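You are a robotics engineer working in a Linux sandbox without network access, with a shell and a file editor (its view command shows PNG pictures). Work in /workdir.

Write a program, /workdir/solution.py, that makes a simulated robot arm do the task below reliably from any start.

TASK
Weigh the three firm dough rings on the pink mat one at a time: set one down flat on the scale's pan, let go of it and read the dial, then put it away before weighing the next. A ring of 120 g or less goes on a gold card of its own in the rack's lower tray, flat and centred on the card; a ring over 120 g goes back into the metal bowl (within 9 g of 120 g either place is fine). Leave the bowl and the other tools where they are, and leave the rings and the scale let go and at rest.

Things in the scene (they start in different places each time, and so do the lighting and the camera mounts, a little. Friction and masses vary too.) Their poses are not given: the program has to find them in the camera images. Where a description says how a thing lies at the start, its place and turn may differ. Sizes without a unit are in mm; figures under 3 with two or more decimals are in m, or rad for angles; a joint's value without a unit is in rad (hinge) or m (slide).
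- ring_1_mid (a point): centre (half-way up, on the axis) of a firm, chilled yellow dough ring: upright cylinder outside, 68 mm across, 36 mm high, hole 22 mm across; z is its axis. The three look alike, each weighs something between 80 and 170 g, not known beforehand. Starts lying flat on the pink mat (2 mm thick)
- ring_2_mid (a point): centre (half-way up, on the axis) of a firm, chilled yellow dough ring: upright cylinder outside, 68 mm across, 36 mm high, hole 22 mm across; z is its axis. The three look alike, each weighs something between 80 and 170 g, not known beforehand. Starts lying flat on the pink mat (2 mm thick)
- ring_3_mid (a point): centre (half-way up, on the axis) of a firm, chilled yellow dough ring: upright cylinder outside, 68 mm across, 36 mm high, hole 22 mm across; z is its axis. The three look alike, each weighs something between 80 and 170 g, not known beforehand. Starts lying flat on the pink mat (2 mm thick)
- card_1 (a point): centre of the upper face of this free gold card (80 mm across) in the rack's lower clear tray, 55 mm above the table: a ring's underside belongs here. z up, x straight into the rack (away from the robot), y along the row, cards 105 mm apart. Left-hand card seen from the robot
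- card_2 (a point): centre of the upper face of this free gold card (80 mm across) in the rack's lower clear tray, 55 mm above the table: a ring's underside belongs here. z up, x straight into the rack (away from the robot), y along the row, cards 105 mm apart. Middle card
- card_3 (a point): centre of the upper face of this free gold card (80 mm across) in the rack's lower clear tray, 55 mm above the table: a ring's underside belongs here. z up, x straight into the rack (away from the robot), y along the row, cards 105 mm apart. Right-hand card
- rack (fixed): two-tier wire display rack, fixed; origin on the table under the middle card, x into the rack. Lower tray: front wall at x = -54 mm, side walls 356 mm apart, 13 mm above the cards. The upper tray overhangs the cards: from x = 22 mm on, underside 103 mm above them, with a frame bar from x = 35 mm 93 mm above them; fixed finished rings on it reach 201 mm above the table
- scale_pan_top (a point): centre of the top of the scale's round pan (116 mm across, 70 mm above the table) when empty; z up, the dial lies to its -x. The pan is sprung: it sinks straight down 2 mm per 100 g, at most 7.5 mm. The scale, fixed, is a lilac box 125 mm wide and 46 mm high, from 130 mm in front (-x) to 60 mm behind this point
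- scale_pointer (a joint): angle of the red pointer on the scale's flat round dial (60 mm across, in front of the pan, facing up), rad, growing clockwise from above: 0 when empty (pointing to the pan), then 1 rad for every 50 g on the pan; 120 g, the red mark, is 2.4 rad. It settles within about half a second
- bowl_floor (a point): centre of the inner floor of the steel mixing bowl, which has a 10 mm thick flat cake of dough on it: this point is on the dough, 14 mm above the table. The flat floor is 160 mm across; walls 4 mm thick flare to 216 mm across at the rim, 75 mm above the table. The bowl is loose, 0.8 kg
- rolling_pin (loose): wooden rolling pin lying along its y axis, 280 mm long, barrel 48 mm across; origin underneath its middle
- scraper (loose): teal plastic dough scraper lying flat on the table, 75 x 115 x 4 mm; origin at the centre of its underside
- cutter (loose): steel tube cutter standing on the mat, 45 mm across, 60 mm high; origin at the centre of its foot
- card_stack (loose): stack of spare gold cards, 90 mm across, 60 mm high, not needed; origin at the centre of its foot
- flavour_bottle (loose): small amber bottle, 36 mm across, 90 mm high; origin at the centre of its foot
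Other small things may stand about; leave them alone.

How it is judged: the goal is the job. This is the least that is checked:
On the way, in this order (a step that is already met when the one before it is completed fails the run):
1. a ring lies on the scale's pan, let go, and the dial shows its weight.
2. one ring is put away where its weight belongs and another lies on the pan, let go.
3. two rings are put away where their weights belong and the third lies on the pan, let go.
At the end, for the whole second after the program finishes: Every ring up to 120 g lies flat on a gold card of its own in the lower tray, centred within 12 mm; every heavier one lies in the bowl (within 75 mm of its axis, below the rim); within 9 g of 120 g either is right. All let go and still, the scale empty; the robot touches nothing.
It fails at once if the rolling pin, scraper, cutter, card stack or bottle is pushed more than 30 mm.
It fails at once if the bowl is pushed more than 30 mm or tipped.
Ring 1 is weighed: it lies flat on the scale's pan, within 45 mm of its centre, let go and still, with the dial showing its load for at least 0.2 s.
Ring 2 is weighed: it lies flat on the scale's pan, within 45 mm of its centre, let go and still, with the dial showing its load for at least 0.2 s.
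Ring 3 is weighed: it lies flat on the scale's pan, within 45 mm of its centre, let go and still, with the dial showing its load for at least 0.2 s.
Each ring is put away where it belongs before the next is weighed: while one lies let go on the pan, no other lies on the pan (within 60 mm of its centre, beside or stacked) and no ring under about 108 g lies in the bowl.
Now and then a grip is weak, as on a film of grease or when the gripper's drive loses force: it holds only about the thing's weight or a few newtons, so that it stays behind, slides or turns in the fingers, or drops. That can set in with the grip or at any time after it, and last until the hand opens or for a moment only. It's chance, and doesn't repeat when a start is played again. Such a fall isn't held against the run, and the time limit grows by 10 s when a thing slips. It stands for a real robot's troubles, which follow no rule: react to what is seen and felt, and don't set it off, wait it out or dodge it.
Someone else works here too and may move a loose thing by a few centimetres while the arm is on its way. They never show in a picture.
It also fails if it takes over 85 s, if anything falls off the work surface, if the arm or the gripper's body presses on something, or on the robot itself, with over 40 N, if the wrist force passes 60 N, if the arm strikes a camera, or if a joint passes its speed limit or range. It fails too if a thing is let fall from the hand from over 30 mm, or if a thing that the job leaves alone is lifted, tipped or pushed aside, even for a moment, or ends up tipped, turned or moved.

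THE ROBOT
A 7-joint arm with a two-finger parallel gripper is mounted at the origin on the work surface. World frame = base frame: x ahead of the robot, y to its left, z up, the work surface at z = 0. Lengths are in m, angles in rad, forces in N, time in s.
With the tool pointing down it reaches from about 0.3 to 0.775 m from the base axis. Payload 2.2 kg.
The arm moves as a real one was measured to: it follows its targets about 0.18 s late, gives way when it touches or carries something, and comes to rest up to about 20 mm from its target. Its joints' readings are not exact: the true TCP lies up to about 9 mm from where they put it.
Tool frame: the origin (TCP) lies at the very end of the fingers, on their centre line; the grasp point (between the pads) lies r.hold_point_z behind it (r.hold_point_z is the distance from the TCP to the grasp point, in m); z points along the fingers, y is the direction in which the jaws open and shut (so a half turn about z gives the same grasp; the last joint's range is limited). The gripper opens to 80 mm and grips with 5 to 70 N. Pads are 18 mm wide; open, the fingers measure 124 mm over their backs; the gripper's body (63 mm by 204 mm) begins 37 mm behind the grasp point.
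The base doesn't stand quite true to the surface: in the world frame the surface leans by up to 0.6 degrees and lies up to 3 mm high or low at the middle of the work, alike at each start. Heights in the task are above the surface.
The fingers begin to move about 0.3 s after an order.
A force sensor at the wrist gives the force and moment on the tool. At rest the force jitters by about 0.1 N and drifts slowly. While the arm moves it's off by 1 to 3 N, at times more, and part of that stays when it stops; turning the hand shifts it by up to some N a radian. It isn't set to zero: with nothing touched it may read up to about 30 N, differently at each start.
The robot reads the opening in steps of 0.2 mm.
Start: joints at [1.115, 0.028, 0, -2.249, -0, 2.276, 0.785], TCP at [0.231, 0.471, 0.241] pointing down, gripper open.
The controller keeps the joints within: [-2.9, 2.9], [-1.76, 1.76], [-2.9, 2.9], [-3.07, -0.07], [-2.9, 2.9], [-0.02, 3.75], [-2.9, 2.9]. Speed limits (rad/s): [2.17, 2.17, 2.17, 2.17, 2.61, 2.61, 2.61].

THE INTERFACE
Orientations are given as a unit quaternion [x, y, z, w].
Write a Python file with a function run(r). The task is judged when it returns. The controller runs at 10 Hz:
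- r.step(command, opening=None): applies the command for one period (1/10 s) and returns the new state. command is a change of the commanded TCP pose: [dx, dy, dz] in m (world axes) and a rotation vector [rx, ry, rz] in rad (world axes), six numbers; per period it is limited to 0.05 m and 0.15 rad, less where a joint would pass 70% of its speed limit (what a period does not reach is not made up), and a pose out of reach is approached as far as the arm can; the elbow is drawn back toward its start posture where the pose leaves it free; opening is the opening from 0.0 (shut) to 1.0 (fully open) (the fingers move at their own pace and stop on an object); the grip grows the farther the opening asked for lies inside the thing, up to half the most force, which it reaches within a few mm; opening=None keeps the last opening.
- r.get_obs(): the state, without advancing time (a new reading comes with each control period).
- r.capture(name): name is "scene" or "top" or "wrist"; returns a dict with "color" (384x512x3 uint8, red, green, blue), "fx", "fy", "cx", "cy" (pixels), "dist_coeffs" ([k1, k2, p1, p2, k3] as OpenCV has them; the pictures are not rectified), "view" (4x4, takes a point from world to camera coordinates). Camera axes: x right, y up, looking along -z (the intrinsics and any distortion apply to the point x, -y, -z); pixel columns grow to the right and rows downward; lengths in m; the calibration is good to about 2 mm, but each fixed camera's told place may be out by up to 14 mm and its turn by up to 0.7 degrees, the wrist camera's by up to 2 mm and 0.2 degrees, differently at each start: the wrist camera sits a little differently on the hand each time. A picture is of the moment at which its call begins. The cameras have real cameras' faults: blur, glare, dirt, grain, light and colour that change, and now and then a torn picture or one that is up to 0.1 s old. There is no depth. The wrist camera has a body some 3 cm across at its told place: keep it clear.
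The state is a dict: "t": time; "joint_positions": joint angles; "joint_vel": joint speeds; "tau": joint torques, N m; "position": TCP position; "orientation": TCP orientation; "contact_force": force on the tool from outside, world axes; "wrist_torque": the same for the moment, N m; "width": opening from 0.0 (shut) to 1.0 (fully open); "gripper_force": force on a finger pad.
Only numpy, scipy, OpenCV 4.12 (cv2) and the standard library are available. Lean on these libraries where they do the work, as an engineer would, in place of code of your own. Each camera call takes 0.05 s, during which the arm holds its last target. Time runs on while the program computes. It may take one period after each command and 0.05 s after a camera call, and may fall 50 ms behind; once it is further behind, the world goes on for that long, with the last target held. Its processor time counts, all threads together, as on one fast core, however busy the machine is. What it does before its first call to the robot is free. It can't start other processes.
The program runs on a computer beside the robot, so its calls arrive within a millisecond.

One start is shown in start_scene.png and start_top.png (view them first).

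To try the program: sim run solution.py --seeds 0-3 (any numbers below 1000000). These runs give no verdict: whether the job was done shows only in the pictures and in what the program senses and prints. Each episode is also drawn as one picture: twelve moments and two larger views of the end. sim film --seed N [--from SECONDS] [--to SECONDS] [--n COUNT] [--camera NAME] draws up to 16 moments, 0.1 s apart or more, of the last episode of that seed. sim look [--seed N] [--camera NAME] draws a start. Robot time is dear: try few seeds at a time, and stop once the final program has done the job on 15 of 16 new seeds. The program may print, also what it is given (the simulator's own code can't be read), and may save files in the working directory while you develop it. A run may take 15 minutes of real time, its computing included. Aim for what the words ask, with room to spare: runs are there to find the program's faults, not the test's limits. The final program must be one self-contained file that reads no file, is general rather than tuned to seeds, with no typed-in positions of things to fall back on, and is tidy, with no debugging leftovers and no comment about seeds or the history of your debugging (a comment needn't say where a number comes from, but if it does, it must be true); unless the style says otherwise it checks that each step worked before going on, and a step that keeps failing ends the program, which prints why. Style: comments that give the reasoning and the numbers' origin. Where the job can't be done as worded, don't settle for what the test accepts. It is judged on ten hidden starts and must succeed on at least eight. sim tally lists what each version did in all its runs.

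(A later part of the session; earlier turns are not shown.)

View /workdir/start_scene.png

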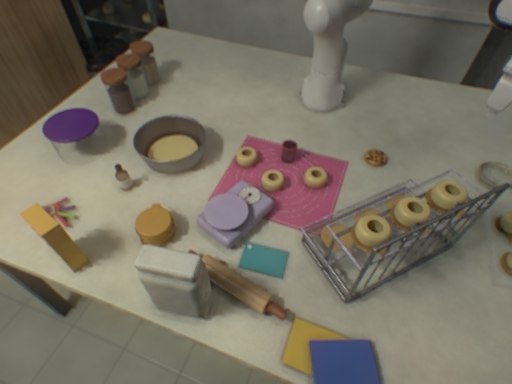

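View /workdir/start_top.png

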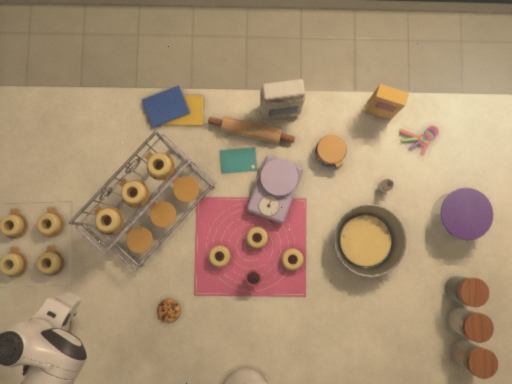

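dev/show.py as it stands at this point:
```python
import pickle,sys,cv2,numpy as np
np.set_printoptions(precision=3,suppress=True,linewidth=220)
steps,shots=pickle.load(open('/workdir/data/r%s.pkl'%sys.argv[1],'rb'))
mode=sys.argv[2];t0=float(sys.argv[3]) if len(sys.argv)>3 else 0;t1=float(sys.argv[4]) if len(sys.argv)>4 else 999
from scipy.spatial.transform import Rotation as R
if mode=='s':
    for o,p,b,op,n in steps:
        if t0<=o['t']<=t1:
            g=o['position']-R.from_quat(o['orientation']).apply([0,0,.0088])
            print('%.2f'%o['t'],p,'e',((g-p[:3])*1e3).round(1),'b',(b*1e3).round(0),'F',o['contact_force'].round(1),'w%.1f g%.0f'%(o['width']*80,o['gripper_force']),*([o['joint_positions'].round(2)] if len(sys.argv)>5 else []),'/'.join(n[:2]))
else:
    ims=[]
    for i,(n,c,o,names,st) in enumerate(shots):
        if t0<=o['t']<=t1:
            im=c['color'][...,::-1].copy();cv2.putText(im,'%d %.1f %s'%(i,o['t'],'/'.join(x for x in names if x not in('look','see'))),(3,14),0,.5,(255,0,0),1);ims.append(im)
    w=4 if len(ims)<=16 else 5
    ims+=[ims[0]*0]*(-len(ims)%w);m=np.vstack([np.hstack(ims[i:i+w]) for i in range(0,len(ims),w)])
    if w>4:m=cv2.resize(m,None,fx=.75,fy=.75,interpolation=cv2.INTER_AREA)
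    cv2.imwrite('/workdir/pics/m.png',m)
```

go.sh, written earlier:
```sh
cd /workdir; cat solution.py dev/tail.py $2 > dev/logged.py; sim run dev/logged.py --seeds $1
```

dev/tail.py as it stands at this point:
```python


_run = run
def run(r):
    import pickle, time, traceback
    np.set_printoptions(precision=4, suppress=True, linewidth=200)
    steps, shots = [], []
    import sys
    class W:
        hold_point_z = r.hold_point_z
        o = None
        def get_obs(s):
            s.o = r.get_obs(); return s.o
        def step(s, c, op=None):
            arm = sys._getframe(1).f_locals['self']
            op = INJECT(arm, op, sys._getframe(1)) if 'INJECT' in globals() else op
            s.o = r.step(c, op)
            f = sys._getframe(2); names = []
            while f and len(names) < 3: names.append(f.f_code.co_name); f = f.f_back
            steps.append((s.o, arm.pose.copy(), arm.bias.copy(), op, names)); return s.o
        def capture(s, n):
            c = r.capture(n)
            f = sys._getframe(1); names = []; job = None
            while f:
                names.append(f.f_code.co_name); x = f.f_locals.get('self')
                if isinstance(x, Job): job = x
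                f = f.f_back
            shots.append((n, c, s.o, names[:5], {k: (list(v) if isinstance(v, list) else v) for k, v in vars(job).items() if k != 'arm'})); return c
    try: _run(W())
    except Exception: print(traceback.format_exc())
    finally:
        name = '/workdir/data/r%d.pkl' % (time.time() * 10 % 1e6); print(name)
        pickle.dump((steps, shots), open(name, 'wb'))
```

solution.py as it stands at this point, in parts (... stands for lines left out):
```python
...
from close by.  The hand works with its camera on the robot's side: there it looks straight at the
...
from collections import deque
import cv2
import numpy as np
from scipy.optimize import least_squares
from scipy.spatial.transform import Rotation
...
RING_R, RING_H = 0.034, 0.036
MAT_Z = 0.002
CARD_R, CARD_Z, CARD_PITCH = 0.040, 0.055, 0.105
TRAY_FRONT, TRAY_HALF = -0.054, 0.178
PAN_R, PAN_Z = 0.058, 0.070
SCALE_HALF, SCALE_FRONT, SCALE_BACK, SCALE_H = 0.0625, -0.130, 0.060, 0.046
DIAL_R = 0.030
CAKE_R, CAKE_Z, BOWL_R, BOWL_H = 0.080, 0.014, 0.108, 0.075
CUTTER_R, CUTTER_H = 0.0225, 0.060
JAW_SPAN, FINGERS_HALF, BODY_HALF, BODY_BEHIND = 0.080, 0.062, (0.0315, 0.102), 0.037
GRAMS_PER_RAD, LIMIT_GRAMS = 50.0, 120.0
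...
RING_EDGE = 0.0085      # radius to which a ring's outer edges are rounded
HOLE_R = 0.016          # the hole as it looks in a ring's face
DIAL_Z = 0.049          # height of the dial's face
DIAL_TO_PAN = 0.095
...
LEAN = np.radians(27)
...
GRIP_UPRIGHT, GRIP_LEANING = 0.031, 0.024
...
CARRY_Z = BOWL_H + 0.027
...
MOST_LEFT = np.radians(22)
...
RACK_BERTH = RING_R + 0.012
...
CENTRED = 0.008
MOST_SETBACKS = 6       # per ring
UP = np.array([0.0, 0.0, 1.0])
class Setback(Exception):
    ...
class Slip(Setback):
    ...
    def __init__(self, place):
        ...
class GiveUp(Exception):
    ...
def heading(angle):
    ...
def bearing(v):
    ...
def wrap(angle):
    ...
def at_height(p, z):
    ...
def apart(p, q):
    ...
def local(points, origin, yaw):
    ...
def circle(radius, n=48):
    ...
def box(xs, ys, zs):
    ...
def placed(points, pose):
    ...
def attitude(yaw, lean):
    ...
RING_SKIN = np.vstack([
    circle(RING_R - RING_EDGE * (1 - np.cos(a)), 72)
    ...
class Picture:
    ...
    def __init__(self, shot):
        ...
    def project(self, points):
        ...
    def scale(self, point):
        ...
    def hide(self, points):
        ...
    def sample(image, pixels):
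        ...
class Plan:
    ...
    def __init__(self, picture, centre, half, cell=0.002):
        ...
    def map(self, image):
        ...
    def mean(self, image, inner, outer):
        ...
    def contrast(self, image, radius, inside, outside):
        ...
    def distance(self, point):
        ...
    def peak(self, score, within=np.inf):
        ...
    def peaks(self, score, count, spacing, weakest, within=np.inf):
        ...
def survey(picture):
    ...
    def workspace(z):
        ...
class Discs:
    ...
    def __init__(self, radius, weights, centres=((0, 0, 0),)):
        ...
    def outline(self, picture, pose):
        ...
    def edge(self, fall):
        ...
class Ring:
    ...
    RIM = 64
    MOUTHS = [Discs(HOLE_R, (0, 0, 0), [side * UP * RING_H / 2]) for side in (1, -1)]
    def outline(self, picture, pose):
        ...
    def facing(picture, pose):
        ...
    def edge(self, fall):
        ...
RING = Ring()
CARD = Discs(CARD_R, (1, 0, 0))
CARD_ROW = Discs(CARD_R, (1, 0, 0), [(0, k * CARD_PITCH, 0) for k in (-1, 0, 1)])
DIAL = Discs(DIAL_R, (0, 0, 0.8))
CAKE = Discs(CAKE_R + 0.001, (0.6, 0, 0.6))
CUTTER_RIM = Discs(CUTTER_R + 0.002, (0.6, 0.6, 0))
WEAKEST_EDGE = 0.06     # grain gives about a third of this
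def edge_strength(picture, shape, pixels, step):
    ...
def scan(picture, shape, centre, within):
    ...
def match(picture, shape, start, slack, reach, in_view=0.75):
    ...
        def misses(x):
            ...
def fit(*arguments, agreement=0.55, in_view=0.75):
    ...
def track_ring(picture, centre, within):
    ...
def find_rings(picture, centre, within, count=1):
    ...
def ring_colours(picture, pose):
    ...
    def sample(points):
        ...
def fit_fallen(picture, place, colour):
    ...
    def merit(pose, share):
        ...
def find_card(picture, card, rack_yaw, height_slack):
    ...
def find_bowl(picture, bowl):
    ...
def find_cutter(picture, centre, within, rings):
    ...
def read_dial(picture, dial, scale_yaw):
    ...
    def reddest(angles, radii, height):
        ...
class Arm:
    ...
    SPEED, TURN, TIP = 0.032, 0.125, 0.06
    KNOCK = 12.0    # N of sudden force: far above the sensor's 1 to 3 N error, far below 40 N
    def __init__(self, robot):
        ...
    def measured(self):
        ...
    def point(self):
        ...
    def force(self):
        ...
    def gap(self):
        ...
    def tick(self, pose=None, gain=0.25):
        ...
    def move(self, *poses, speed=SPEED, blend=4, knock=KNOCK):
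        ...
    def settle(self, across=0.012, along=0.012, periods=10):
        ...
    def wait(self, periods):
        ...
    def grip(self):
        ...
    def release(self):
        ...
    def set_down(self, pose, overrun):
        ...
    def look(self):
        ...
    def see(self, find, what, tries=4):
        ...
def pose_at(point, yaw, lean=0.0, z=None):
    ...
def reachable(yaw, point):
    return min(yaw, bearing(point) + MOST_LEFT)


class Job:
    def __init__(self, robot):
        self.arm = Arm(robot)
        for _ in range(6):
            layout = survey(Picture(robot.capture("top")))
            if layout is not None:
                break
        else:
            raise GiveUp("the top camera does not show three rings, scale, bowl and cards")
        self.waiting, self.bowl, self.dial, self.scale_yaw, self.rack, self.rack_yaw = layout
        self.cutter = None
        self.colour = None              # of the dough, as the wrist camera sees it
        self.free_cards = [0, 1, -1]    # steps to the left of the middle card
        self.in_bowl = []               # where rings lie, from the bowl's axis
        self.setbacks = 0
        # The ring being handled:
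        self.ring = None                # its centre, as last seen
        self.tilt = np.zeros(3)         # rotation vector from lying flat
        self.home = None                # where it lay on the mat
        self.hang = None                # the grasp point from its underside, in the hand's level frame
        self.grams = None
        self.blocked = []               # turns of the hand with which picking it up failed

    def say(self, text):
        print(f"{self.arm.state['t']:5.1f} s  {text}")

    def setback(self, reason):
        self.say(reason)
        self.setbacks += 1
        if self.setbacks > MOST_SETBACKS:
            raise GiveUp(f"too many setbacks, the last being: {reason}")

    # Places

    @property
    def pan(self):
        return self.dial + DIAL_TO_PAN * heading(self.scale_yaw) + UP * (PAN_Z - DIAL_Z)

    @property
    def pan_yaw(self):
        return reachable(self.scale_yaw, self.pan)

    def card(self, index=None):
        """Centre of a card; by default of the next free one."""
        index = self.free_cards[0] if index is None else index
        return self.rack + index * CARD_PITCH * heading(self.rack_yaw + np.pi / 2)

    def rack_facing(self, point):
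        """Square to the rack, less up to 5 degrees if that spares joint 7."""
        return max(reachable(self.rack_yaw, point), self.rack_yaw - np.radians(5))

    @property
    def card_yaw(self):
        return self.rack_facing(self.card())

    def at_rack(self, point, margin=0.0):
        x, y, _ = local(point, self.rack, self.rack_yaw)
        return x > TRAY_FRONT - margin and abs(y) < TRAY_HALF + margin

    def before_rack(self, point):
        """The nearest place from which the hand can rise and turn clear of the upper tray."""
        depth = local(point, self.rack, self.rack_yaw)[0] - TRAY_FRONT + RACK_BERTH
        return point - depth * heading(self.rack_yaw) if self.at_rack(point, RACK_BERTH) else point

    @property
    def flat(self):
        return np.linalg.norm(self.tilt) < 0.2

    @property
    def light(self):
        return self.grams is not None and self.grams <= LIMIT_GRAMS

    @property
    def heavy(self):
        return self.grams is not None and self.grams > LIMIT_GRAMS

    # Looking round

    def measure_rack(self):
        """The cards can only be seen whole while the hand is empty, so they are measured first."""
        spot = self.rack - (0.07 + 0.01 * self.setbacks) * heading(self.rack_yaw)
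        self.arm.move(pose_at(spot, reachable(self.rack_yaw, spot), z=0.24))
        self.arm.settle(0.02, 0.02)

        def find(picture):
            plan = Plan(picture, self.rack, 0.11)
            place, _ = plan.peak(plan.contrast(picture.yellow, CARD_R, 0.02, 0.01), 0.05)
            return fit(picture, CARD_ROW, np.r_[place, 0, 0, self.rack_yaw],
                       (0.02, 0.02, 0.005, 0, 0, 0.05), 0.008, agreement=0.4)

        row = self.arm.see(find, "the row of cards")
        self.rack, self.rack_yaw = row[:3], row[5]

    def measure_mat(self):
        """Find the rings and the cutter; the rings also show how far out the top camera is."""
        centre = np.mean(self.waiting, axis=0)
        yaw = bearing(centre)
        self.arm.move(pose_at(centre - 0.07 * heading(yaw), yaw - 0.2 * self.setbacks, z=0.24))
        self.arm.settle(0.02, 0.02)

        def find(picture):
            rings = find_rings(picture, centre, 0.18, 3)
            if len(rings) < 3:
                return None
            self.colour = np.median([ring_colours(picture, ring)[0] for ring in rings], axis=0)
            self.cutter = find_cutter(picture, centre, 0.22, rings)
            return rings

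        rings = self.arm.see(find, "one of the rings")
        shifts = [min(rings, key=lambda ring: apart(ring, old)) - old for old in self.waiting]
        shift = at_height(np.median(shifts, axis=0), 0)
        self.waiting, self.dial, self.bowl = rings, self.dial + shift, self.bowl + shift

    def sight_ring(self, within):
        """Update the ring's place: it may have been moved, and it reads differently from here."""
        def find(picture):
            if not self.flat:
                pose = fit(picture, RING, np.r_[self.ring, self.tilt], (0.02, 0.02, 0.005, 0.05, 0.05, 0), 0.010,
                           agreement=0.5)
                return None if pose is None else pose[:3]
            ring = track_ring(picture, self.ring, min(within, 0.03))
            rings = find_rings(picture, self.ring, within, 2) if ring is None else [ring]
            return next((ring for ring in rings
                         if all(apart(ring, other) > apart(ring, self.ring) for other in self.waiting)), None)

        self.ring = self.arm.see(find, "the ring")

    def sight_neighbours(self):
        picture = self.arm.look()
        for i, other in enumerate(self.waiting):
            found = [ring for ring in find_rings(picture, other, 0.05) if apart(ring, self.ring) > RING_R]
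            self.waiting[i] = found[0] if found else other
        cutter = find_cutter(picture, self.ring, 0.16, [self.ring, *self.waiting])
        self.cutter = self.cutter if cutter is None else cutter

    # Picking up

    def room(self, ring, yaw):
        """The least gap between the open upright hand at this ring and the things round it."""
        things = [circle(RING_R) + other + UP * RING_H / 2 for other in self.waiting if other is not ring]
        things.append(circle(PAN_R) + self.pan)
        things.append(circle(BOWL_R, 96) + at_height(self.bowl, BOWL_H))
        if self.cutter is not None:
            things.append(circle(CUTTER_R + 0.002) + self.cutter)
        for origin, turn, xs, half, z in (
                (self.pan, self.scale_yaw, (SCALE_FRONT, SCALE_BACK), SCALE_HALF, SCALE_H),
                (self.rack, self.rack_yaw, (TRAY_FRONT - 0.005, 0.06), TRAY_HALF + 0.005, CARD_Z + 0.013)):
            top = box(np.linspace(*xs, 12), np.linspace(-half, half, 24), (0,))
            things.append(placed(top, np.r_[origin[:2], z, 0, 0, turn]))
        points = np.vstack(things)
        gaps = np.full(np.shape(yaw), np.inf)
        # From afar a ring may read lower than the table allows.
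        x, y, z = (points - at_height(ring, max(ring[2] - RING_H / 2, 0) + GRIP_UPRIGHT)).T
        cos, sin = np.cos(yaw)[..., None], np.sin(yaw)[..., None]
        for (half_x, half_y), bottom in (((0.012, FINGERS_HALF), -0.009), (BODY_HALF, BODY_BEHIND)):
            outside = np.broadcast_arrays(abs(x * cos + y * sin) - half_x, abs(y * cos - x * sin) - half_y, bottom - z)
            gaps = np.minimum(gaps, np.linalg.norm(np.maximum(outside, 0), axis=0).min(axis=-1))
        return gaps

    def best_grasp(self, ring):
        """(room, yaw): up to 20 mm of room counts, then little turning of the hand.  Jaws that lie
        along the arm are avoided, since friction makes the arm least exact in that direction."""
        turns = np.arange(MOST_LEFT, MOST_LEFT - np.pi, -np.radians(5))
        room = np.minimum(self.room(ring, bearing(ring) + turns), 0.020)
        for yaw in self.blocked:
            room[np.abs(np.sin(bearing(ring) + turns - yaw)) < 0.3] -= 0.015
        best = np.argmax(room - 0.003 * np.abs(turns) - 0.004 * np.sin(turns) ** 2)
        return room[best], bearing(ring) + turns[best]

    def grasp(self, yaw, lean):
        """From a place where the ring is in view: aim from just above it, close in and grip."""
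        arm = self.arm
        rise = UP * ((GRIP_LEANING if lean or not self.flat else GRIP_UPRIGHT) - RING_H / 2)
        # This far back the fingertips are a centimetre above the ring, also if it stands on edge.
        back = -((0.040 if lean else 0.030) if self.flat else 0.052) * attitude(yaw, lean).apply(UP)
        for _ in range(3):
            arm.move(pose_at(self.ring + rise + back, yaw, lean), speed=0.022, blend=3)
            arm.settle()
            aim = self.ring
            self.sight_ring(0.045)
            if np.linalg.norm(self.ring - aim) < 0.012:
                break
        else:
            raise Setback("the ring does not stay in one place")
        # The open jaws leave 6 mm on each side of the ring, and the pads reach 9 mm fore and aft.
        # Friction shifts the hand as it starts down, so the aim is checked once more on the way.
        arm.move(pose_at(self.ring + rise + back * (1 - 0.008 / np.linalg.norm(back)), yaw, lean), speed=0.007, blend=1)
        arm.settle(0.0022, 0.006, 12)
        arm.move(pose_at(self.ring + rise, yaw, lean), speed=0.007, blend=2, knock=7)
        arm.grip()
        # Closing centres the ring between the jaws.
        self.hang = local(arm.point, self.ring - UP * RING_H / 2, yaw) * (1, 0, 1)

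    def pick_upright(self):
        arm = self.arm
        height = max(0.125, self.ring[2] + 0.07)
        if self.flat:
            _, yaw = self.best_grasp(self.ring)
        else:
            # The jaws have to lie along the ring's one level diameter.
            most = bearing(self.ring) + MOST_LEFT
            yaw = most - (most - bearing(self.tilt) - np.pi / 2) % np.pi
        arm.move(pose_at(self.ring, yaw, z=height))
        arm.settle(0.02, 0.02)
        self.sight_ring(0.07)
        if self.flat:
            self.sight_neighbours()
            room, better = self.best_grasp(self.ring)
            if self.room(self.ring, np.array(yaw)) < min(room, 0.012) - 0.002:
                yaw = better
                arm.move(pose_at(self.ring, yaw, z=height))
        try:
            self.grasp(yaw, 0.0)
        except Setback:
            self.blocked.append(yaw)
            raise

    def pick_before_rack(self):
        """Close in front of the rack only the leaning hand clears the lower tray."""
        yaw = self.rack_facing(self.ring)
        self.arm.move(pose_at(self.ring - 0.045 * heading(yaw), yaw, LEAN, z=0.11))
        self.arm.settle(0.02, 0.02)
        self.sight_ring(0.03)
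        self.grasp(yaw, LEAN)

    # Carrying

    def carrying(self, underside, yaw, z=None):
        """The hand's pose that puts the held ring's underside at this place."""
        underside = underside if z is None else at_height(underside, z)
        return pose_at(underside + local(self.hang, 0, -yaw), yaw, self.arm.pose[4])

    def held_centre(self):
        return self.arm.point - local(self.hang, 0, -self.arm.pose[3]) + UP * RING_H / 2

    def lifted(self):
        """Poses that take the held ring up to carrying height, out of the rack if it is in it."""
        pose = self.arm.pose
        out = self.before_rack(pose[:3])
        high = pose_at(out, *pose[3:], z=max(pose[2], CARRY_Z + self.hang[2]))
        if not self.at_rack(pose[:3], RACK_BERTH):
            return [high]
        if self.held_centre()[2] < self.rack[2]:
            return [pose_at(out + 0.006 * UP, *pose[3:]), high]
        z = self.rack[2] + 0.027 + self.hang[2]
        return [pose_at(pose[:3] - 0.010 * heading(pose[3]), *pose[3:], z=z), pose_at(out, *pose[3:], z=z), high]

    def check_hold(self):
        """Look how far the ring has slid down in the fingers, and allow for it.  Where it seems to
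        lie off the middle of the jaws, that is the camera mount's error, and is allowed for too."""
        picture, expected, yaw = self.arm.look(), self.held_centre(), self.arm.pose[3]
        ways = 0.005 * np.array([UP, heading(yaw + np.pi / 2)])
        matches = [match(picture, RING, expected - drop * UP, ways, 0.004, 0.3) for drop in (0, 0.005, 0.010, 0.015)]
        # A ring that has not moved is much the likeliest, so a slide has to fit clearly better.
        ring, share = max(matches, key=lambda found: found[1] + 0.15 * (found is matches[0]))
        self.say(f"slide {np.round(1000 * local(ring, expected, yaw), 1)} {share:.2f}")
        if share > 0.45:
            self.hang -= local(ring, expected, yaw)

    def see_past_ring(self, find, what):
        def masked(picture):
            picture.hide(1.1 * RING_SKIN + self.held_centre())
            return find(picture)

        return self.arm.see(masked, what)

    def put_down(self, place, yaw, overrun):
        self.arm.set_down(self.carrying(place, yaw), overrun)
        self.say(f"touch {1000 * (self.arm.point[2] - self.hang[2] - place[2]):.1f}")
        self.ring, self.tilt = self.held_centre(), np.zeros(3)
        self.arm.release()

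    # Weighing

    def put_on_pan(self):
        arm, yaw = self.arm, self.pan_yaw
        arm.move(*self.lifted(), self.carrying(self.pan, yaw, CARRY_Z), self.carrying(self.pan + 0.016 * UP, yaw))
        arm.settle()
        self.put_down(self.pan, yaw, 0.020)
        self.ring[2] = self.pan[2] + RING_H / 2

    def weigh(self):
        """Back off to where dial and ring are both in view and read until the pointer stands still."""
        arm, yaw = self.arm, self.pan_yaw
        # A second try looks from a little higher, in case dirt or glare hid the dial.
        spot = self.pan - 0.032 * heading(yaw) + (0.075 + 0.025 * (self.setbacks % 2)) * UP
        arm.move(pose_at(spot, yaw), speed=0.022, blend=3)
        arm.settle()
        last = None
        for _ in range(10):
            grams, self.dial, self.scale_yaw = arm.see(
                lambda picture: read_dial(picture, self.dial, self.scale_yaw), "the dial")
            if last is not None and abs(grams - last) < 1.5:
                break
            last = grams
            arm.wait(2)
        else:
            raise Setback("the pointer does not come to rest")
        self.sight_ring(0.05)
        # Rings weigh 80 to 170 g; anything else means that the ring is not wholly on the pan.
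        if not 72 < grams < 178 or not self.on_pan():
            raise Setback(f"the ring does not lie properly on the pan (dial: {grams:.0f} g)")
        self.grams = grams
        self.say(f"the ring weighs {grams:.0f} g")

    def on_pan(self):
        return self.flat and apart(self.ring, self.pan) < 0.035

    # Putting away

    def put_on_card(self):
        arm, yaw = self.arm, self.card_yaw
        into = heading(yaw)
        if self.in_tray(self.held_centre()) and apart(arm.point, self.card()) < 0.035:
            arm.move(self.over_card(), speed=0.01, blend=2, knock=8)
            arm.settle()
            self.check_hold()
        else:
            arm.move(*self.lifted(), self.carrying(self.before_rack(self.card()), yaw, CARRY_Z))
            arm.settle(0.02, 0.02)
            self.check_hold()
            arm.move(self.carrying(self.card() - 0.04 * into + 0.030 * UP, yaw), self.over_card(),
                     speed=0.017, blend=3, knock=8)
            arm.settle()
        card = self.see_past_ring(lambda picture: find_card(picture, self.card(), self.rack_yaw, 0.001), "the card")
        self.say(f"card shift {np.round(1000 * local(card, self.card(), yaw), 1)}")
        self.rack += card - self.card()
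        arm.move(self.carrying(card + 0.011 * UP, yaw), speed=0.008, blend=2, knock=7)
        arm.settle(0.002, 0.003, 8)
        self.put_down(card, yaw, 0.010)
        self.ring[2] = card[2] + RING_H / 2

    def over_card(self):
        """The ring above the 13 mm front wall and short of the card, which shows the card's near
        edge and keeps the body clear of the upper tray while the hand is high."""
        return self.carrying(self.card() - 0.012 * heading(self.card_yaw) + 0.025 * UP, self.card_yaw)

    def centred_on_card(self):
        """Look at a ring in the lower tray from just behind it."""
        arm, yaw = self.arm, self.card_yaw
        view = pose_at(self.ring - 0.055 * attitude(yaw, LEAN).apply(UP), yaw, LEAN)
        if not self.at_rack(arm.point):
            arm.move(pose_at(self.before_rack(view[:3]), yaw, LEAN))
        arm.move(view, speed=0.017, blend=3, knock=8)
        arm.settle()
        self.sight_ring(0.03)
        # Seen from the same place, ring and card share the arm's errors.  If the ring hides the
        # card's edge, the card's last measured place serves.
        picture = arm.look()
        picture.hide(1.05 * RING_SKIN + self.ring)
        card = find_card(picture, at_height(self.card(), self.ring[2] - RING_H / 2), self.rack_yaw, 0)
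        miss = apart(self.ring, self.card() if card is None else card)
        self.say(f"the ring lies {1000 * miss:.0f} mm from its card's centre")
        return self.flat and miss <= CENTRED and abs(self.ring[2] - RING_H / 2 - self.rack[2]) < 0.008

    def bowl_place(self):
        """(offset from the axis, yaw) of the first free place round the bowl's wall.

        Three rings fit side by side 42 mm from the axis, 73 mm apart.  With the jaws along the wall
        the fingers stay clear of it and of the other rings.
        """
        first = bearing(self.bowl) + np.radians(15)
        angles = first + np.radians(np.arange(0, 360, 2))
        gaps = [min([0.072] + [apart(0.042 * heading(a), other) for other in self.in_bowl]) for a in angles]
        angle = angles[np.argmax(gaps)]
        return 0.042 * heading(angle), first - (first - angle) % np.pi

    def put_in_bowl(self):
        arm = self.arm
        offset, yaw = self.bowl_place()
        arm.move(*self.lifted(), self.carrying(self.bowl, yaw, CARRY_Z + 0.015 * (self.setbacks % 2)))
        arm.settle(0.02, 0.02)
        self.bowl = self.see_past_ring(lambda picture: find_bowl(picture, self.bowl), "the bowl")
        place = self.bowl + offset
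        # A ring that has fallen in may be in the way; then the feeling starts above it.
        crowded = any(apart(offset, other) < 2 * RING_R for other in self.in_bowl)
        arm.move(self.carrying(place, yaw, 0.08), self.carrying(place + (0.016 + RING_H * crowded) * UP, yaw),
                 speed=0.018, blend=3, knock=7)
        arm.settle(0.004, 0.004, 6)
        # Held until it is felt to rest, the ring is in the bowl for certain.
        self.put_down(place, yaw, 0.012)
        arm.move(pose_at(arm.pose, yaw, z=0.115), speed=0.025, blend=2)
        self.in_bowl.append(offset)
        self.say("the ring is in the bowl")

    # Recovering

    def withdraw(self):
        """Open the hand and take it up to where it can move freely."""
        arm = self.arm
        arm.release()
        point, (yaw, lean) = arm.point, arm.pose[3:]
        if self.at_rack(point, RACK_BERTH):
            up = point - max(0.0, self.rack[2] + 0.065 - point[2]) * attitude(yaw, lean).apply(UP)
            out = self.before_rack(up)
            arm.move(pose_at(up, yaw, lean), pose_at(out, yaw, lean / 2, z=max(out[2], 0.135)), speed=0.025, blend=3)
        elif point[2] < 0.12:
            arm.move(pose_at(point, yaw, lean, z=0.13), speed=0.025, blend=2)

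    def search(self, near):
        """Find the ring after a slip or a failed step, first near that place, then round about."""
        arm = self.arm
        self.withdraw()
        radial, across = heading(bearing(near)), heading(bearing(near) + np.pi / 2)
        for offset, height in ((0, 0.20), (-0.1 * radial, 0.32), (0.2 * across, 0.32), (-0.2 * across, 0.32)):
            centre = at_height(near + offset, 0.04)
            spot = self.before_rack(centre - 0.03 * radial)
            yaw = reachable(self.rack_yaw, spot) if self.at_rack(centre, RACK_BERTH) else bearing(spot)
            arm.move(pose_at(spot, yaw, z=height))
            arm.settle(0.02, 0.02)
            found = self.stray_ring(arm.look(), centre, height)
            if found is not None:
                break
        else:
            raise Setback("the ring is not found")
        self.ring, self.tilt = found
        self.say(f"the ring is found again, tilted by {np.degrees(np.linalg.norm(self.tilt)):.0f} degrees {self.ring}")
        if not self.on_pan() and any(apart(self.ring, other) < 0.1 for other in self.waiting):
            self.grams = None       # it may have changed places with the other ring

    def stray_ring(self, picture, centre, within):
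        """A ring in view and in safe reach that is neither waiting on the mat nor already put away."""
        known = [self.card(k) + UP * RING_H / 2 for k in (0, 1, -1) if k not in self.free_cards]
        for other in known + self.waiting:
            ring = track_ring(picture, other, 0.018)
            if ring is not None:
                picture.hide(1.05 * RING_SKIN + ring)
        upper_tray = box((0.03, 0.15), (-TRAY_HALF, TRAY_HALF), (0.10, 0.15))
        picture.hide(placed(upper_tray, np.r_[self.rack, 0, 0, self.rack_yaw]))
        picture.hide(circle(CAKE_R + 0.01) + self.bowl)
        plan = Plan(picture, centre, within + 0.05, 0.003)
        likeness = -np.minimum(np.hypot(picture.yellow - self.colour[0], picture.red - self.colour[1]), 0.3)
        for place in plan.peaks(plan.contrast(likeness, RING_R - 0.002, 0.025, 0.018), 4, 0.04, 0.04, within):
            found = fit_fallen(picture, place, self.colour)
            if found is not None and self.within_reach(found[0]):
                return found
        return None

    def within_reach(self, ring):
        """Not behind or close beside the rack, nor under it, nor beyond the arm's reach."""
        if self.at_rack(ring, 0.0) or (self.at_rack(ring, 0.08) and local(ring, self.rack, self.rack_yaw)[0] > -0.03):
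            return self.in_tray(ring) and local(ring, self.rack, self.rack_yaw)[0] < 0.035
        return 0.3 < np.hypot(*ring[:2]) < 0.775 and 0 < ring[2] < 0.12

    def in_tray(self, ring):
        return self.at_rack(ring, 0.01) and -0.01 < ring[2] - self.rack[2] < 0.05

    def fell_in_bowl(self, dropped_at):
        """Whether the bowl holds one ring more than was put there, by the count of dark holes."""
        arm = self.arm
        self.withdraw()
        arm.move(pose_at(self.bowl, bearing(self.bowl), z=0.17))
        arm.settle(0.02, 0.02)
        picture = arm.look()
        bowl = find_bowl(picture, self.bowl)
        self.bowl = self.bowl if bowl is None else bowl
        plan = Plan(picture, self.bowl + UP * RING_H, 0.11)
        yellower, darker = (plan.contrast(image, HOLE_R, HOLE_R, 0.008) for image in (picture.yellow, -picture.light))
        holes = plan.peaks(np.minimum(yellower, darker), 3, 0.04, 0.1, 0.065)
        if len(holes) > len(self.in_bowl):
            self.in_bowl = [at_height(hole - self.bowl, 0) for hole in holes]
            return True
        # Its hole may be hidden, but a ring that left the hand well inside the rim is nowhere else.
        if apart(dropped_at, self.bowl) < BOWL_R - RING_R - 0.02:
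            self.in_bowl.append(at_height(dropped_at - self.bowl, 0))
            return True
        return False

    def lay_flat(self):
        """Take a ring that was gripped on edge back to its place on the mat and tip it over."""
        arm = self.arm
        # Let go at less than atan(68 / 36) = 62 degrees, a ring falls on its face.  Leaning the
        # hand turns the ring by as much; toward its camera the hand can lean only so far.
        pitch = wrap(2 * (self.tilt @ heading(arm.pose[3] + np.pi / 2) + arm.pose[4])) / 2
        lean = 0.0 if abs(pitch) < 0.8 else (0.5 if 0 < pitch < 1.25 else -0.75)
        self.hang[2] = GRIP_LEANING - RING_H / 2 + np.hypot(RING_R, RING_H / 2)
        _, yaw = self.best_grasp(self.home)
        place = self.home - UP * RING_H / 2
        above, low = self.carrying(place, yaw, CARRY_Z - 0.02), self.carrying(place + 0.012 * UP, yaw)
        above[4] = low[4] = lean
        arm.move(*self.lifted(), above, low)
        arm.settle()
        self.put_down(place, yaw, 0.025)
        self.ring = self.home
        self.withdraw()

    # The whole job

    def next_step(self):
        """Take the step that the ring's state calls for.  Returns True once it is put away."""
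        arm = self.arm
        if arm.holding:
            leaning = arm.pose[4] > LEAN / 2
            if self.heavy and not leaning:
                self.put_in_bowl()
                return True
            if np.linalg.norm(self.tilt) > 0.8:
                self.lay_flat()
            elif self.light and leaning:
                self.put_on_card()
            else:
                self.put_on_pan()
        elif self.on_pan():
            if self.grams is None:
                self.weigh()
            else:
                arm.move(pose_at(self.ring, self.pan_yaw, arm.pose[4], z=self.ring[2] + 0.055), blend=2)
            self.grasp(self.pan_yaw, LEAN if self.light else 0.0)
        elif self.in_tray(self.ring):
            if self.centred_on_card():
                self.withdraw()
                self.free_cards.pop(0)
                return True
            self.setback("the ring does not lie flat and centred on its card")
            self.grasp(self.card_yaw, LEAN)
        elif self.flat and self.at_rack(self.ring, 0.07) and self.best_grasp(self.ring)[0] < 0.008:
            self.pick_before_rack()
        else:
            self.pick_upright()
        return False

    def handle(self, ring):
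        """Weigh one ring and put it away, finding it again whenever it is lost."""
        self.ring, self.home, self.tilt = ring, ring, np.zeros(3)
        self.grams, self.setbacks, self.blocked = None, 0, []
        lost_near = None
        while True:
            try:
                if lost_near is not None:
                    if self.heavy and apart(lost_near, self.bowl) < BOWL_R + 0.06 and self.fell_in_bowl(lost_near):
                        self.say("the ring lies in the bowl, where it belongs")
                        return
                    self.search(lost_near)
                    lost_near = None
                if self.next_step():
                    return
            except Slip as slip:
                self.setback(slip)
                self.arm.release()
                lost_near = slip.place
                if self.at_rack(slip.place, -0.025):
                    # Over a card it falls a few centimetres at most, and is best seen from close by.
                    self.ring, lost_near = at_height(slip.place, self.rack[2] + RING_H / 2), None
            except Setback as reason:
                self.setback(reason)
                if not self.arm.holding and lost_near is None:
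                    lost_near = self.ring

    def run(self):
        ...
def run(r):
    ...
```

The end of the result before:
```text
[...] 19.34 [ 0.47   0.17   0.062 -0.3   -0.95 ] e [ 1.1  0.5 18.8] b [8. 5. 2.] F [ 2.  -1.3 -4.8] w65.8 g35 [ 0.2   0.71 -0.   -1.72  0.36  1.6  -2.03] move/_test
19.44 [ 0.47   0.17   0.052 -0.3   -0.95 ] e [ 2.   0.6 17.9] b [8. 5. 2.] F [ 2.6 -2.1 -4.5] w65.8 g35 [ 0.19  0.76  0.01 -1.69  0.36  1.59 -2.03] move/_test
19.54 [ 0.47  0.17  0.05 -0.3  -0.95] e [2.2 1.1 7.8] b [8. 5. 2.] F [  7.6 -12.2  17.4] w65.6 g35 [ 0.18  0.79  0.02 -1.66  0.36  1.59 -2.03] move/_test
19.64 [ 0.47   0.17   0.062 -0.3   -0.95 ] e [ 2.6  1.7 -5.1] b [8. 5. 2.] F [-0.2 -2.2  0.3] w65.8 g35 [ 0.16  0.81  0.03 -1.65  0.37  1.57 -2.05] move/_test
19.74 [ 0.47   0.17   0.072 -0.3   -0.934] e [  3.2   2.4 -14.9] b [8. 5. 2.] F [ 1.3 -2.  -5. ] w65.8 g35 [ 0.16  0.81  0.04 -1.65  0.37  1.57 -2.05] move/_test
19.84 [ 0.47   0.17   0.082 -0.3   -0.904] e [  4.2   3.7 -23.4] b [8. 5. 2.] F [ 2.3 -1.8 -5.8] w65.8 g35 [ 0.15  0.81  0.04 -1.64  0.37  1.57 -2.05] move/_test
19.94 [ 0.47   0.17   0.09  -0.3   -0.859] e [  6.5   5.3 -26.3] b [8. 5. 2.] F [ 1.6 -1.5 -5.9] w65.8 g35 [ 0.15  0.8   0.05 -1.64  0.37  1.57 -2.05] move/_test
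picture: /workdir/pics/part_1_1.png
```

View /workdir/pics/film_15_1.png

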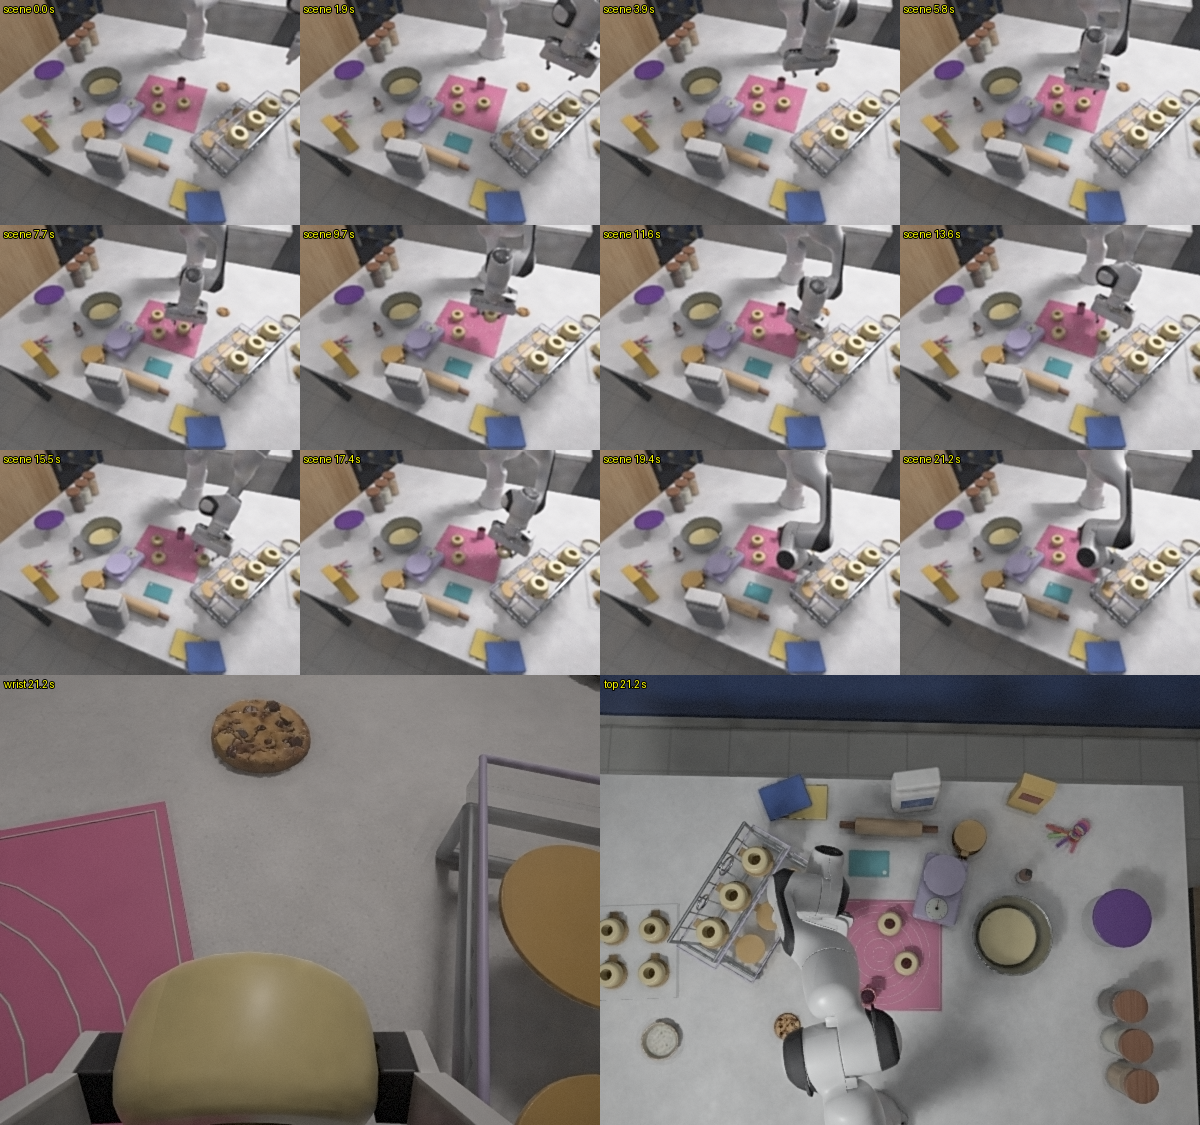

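```bash
cd /workdir; python3 - <<'E'
s=open('solution.py').read()
def rep(a,b,n=1):
    global s
    assert s.count(a)==n,(s.count(a),a);s=s.replace(a,b)
def cut(a,b,new):
    global s
    i=s.index(a);j=s.index(b,i);s=s[:i]+new+s[j:]
cut("    def lay_flat","    # The whole job","")
rep("        self.home = None                # where it lay on the mat\n","")
rep("        self.grams = None\n        self.blocked","        self.level_lean = None          # the hand's lean at which it is held flat\n        self.grams = None\n        self.blocked")
rep("""        self.ring, self.home, self.tilt = ring, ring, np.zeros(3)
""","""        self.ring, self.tilt = ring, np.zeros(3)
""")
rep("""        # Closing centres the ring between the jaws.
        self.hang = local(arm.point, self.ring - UP * RING_H / 2, yaw) * (1, 0, 1)
""","""        # Closing centres the ring between the jaws.  A tilted ring reaches down as far as its corner.
        depth = RING_H / 2 if self.flat else np.hypot(RING_R, RING_H / 2)
        self.hang = local(arm.point, self.ring - depth * UP, yaw) * (1, 0, 1)
        self.level_lean = lean + self.tilt @ heading(yaw + np.pi / 2)
""")
rep("""        arm.move(*self.lifted(), self.carrying(self.pan, yaw, CARRY_Z), self.carrying(self.pan + 0.016 * UP, yaw))
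        arm.settle()
        self.put_down(self.pan, yaw, 0.020)
""","""        above, low = self.carrying(self.pan, yaw, CARRY_Z), self.carrying(self.pan + 0.016 * UP, yaw)
        # A ring that fell and was gripped on edge is turned as near flat as the arm can lean here:
        # let go at less than atan(68 / 36) = 62 degrees, it settles on its face.
        above[4] = low[4] = min((0.0, LEAN, 0.75, -0.3), key=lambda lean: abs(np.sin(lean - self.level_lean)))
        arm.move(*self.lifted(), above, low)
        arm.settle()
        self.put_down(self.pan, yaw, 0.020 if self.flat else 0.035)
""")
cut("            leaning = arm.pose[4] > LEAN / 2","        elif self.on_pan():","""            leaning = arm.pose[4] > LEAN / 2
            if self.heavy and self.flat and not leaning:
                self.put_in_bowl()
                return True
            if self.light and leaning and np.linalg.norm(self.tilt) < 0.6:
                self.put_on_card()
            else:
                self.put_on_pan()
""")
rep("self.put_down(card, yaw, 0.010)","self.put_down(card, yaw, 0.010 if self.flat else 0.020)")
open('solution.py','w').write(s)
E
cat > dev/edge.py <<'E'

def _test(self):
    self.measure_rack(); self.measure_mat(); arm = self.arm
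    self.ring = self.waiting.pop(int(np.argmax([r[1] for r in self.waiting])))
    arm.move(pose_at(self.ring, -.3, z=.12)); arm.settle(); self.sight_ring(.05); self.grasp(-.3, .55)
    spot = np.array([0.46, 0.085, 0.0]); yaw = 0.
    arm.move(pose_at(self.ring, -.3, .55, z=.09), pose_at(spot, yaw, -.95, z=.09), pose_at(spot, yaw, -.95, z=.055)); arm.settle()
    arm.set_down(pose_at(spot, yaw, -.95, z=.03), .01); arm.release()
    arm.move(pose_at(arm.point - .07 * attitude(yaw, -.95).apply(UP), yaw, -.95), speed=.015)
    self.say('set up')
    orig = self.next_step; first = [1]
    def ns():
        if first.pop() if first else 0: raise Slip(spot)
        if self.grams is not None: return True
        return orig()
    self.next_step = ns
    self.handle(spot + .03 * UP)
Job.run = _test
E
bash dev/go.sh 1 dev/edge.py; python3 dev/show.py $(ls -t data/r*.pkl | head -1 | tr -dc 0-9) i 9 60
```

View /workdir/pics/m.png

```text
seed 1: stopped at 36.74 s: the program stopped with an error, or used up its computing time (36.74 s, 1.19 s of it while the program computed)
  peaks (forces smoothed over 0.04 s; joint_speed as a share of its limit): {'wrist_N': 6.6, 'joint_speed': 0.68}
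  printed:
    Traceback (most recent call last):
      File "/workdir/dev/logged.py", line 1242, in run
        pickle.dump((steps, shots), open(name, 'wb'))
        ~~~~~~~~~~~^^^^^^^^^^^^^^^^^^^^^^^^^^^^^^^^^^
    AttributeError: Can't get local object '_test.<locals>.ns'
     15.4 s  set up
     15.4 s  the ring slipped from the fingers
     23.9 s  the ring is found again, tilted by 69 degrees [0.4634 0.0865 0.0197]
     31.6 s  touch -4.1
     34.0 s  the ring weighs 127 g
    /workdir/data/r242738.pkl
seed 1 drawn, picture: /workdir/pics/film_16_1.png
1 run
Traceback (most recent call last):
  File "/workdir/dev/show.py", line 3, in <module>
    steps,shots=pickle.load(open('/workdir/data/r%s.pkl'%sys.argv[1],'rb'))
                ~~~~~~~~~~~^^^^^^^^^^^^^^^^^^^^^^^^^^^^^^^^^^^^^^^^^^^^^^^^
EOFError: Ran out of input
```

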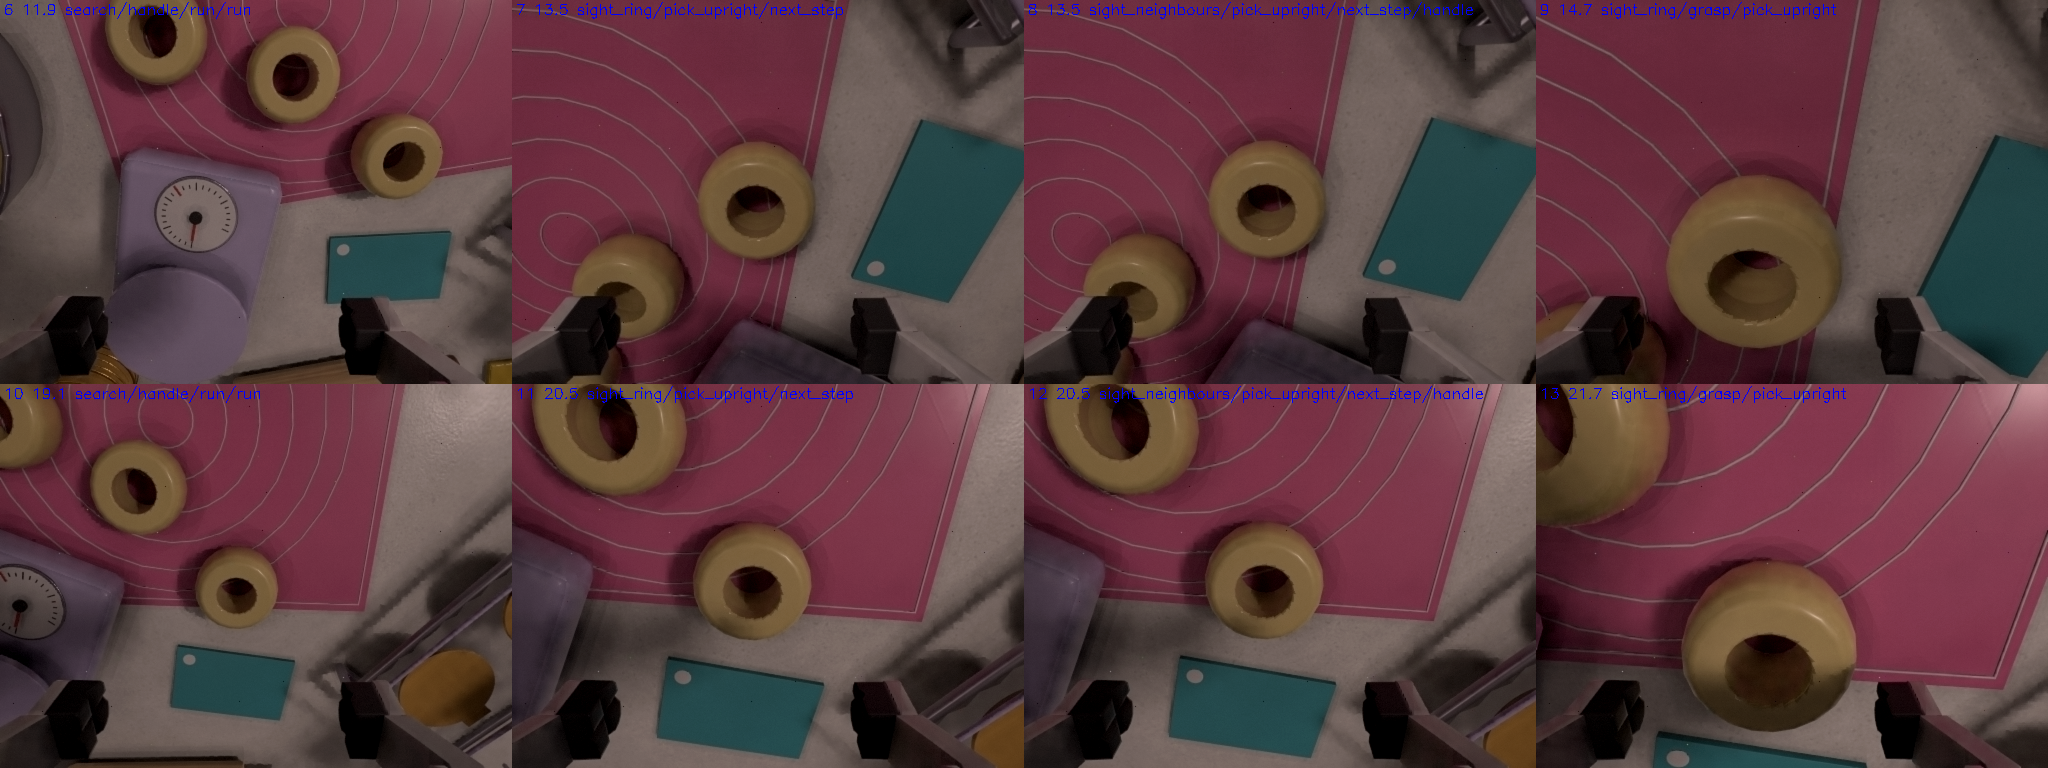

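```bash
cd /workdir; rm data/r242738.pkl; sed -i "s/if k != 'arm'/if k not in ('arm', 'next_step')/" dev/tail.py; sed -i 's/if self.grams is not None: return True/if arm.holding: return True/' dev/edge.py; bash dev/go.sh 1 dev/edge.py; python3 dev/show.py $(ls -t data/r*.pkl | head -1 | tr -dc 0-9) i 9 60
```

View /workdir/pics/m.png

```text
seed 1: ran (29.6 s, 1.25 s of it while the program computed)
  peaks (forces smoothed over 0.04 s; joint_speed as a share of its limit): {'wrist_N': 6.6, 'joint_speed': 0.68}
  printed:
     15.5 s  set up
     15.5 s  the ring slipped from the fingers
     23.9 s  the ring is found again, tilted by 69 degrees [0.4633 0.0863 0.0199]
    /workdir/data/r243215.pkl
seed 1 drawn, picture: /workdir/pics/film_17_1.png
1 run
```

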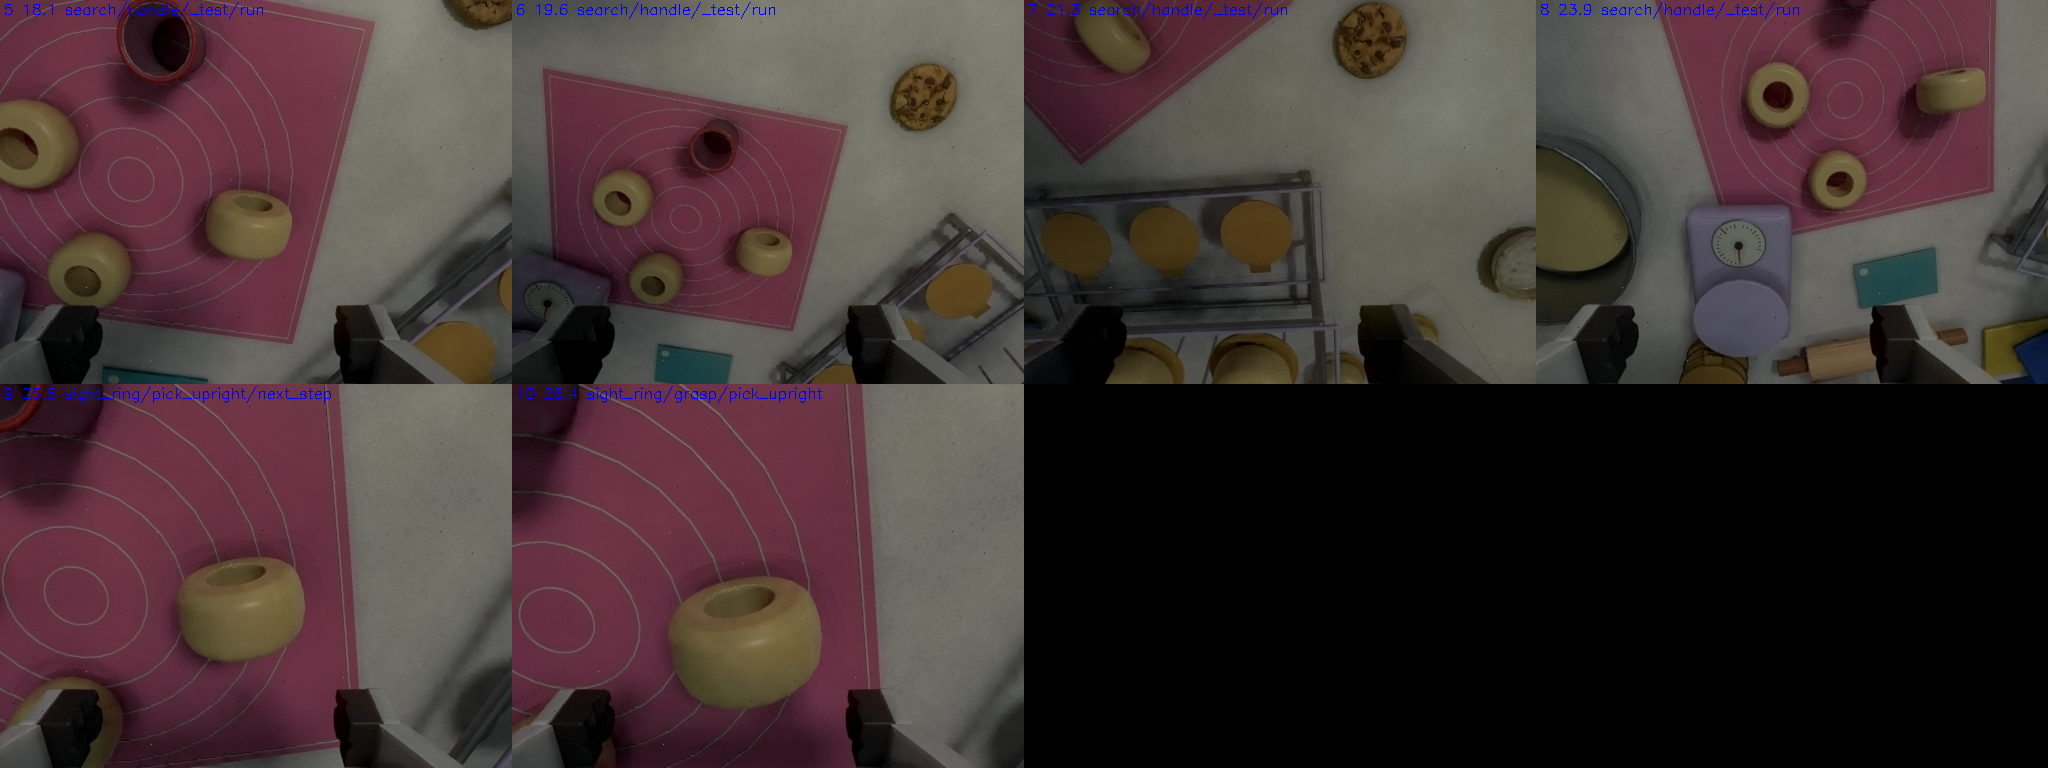

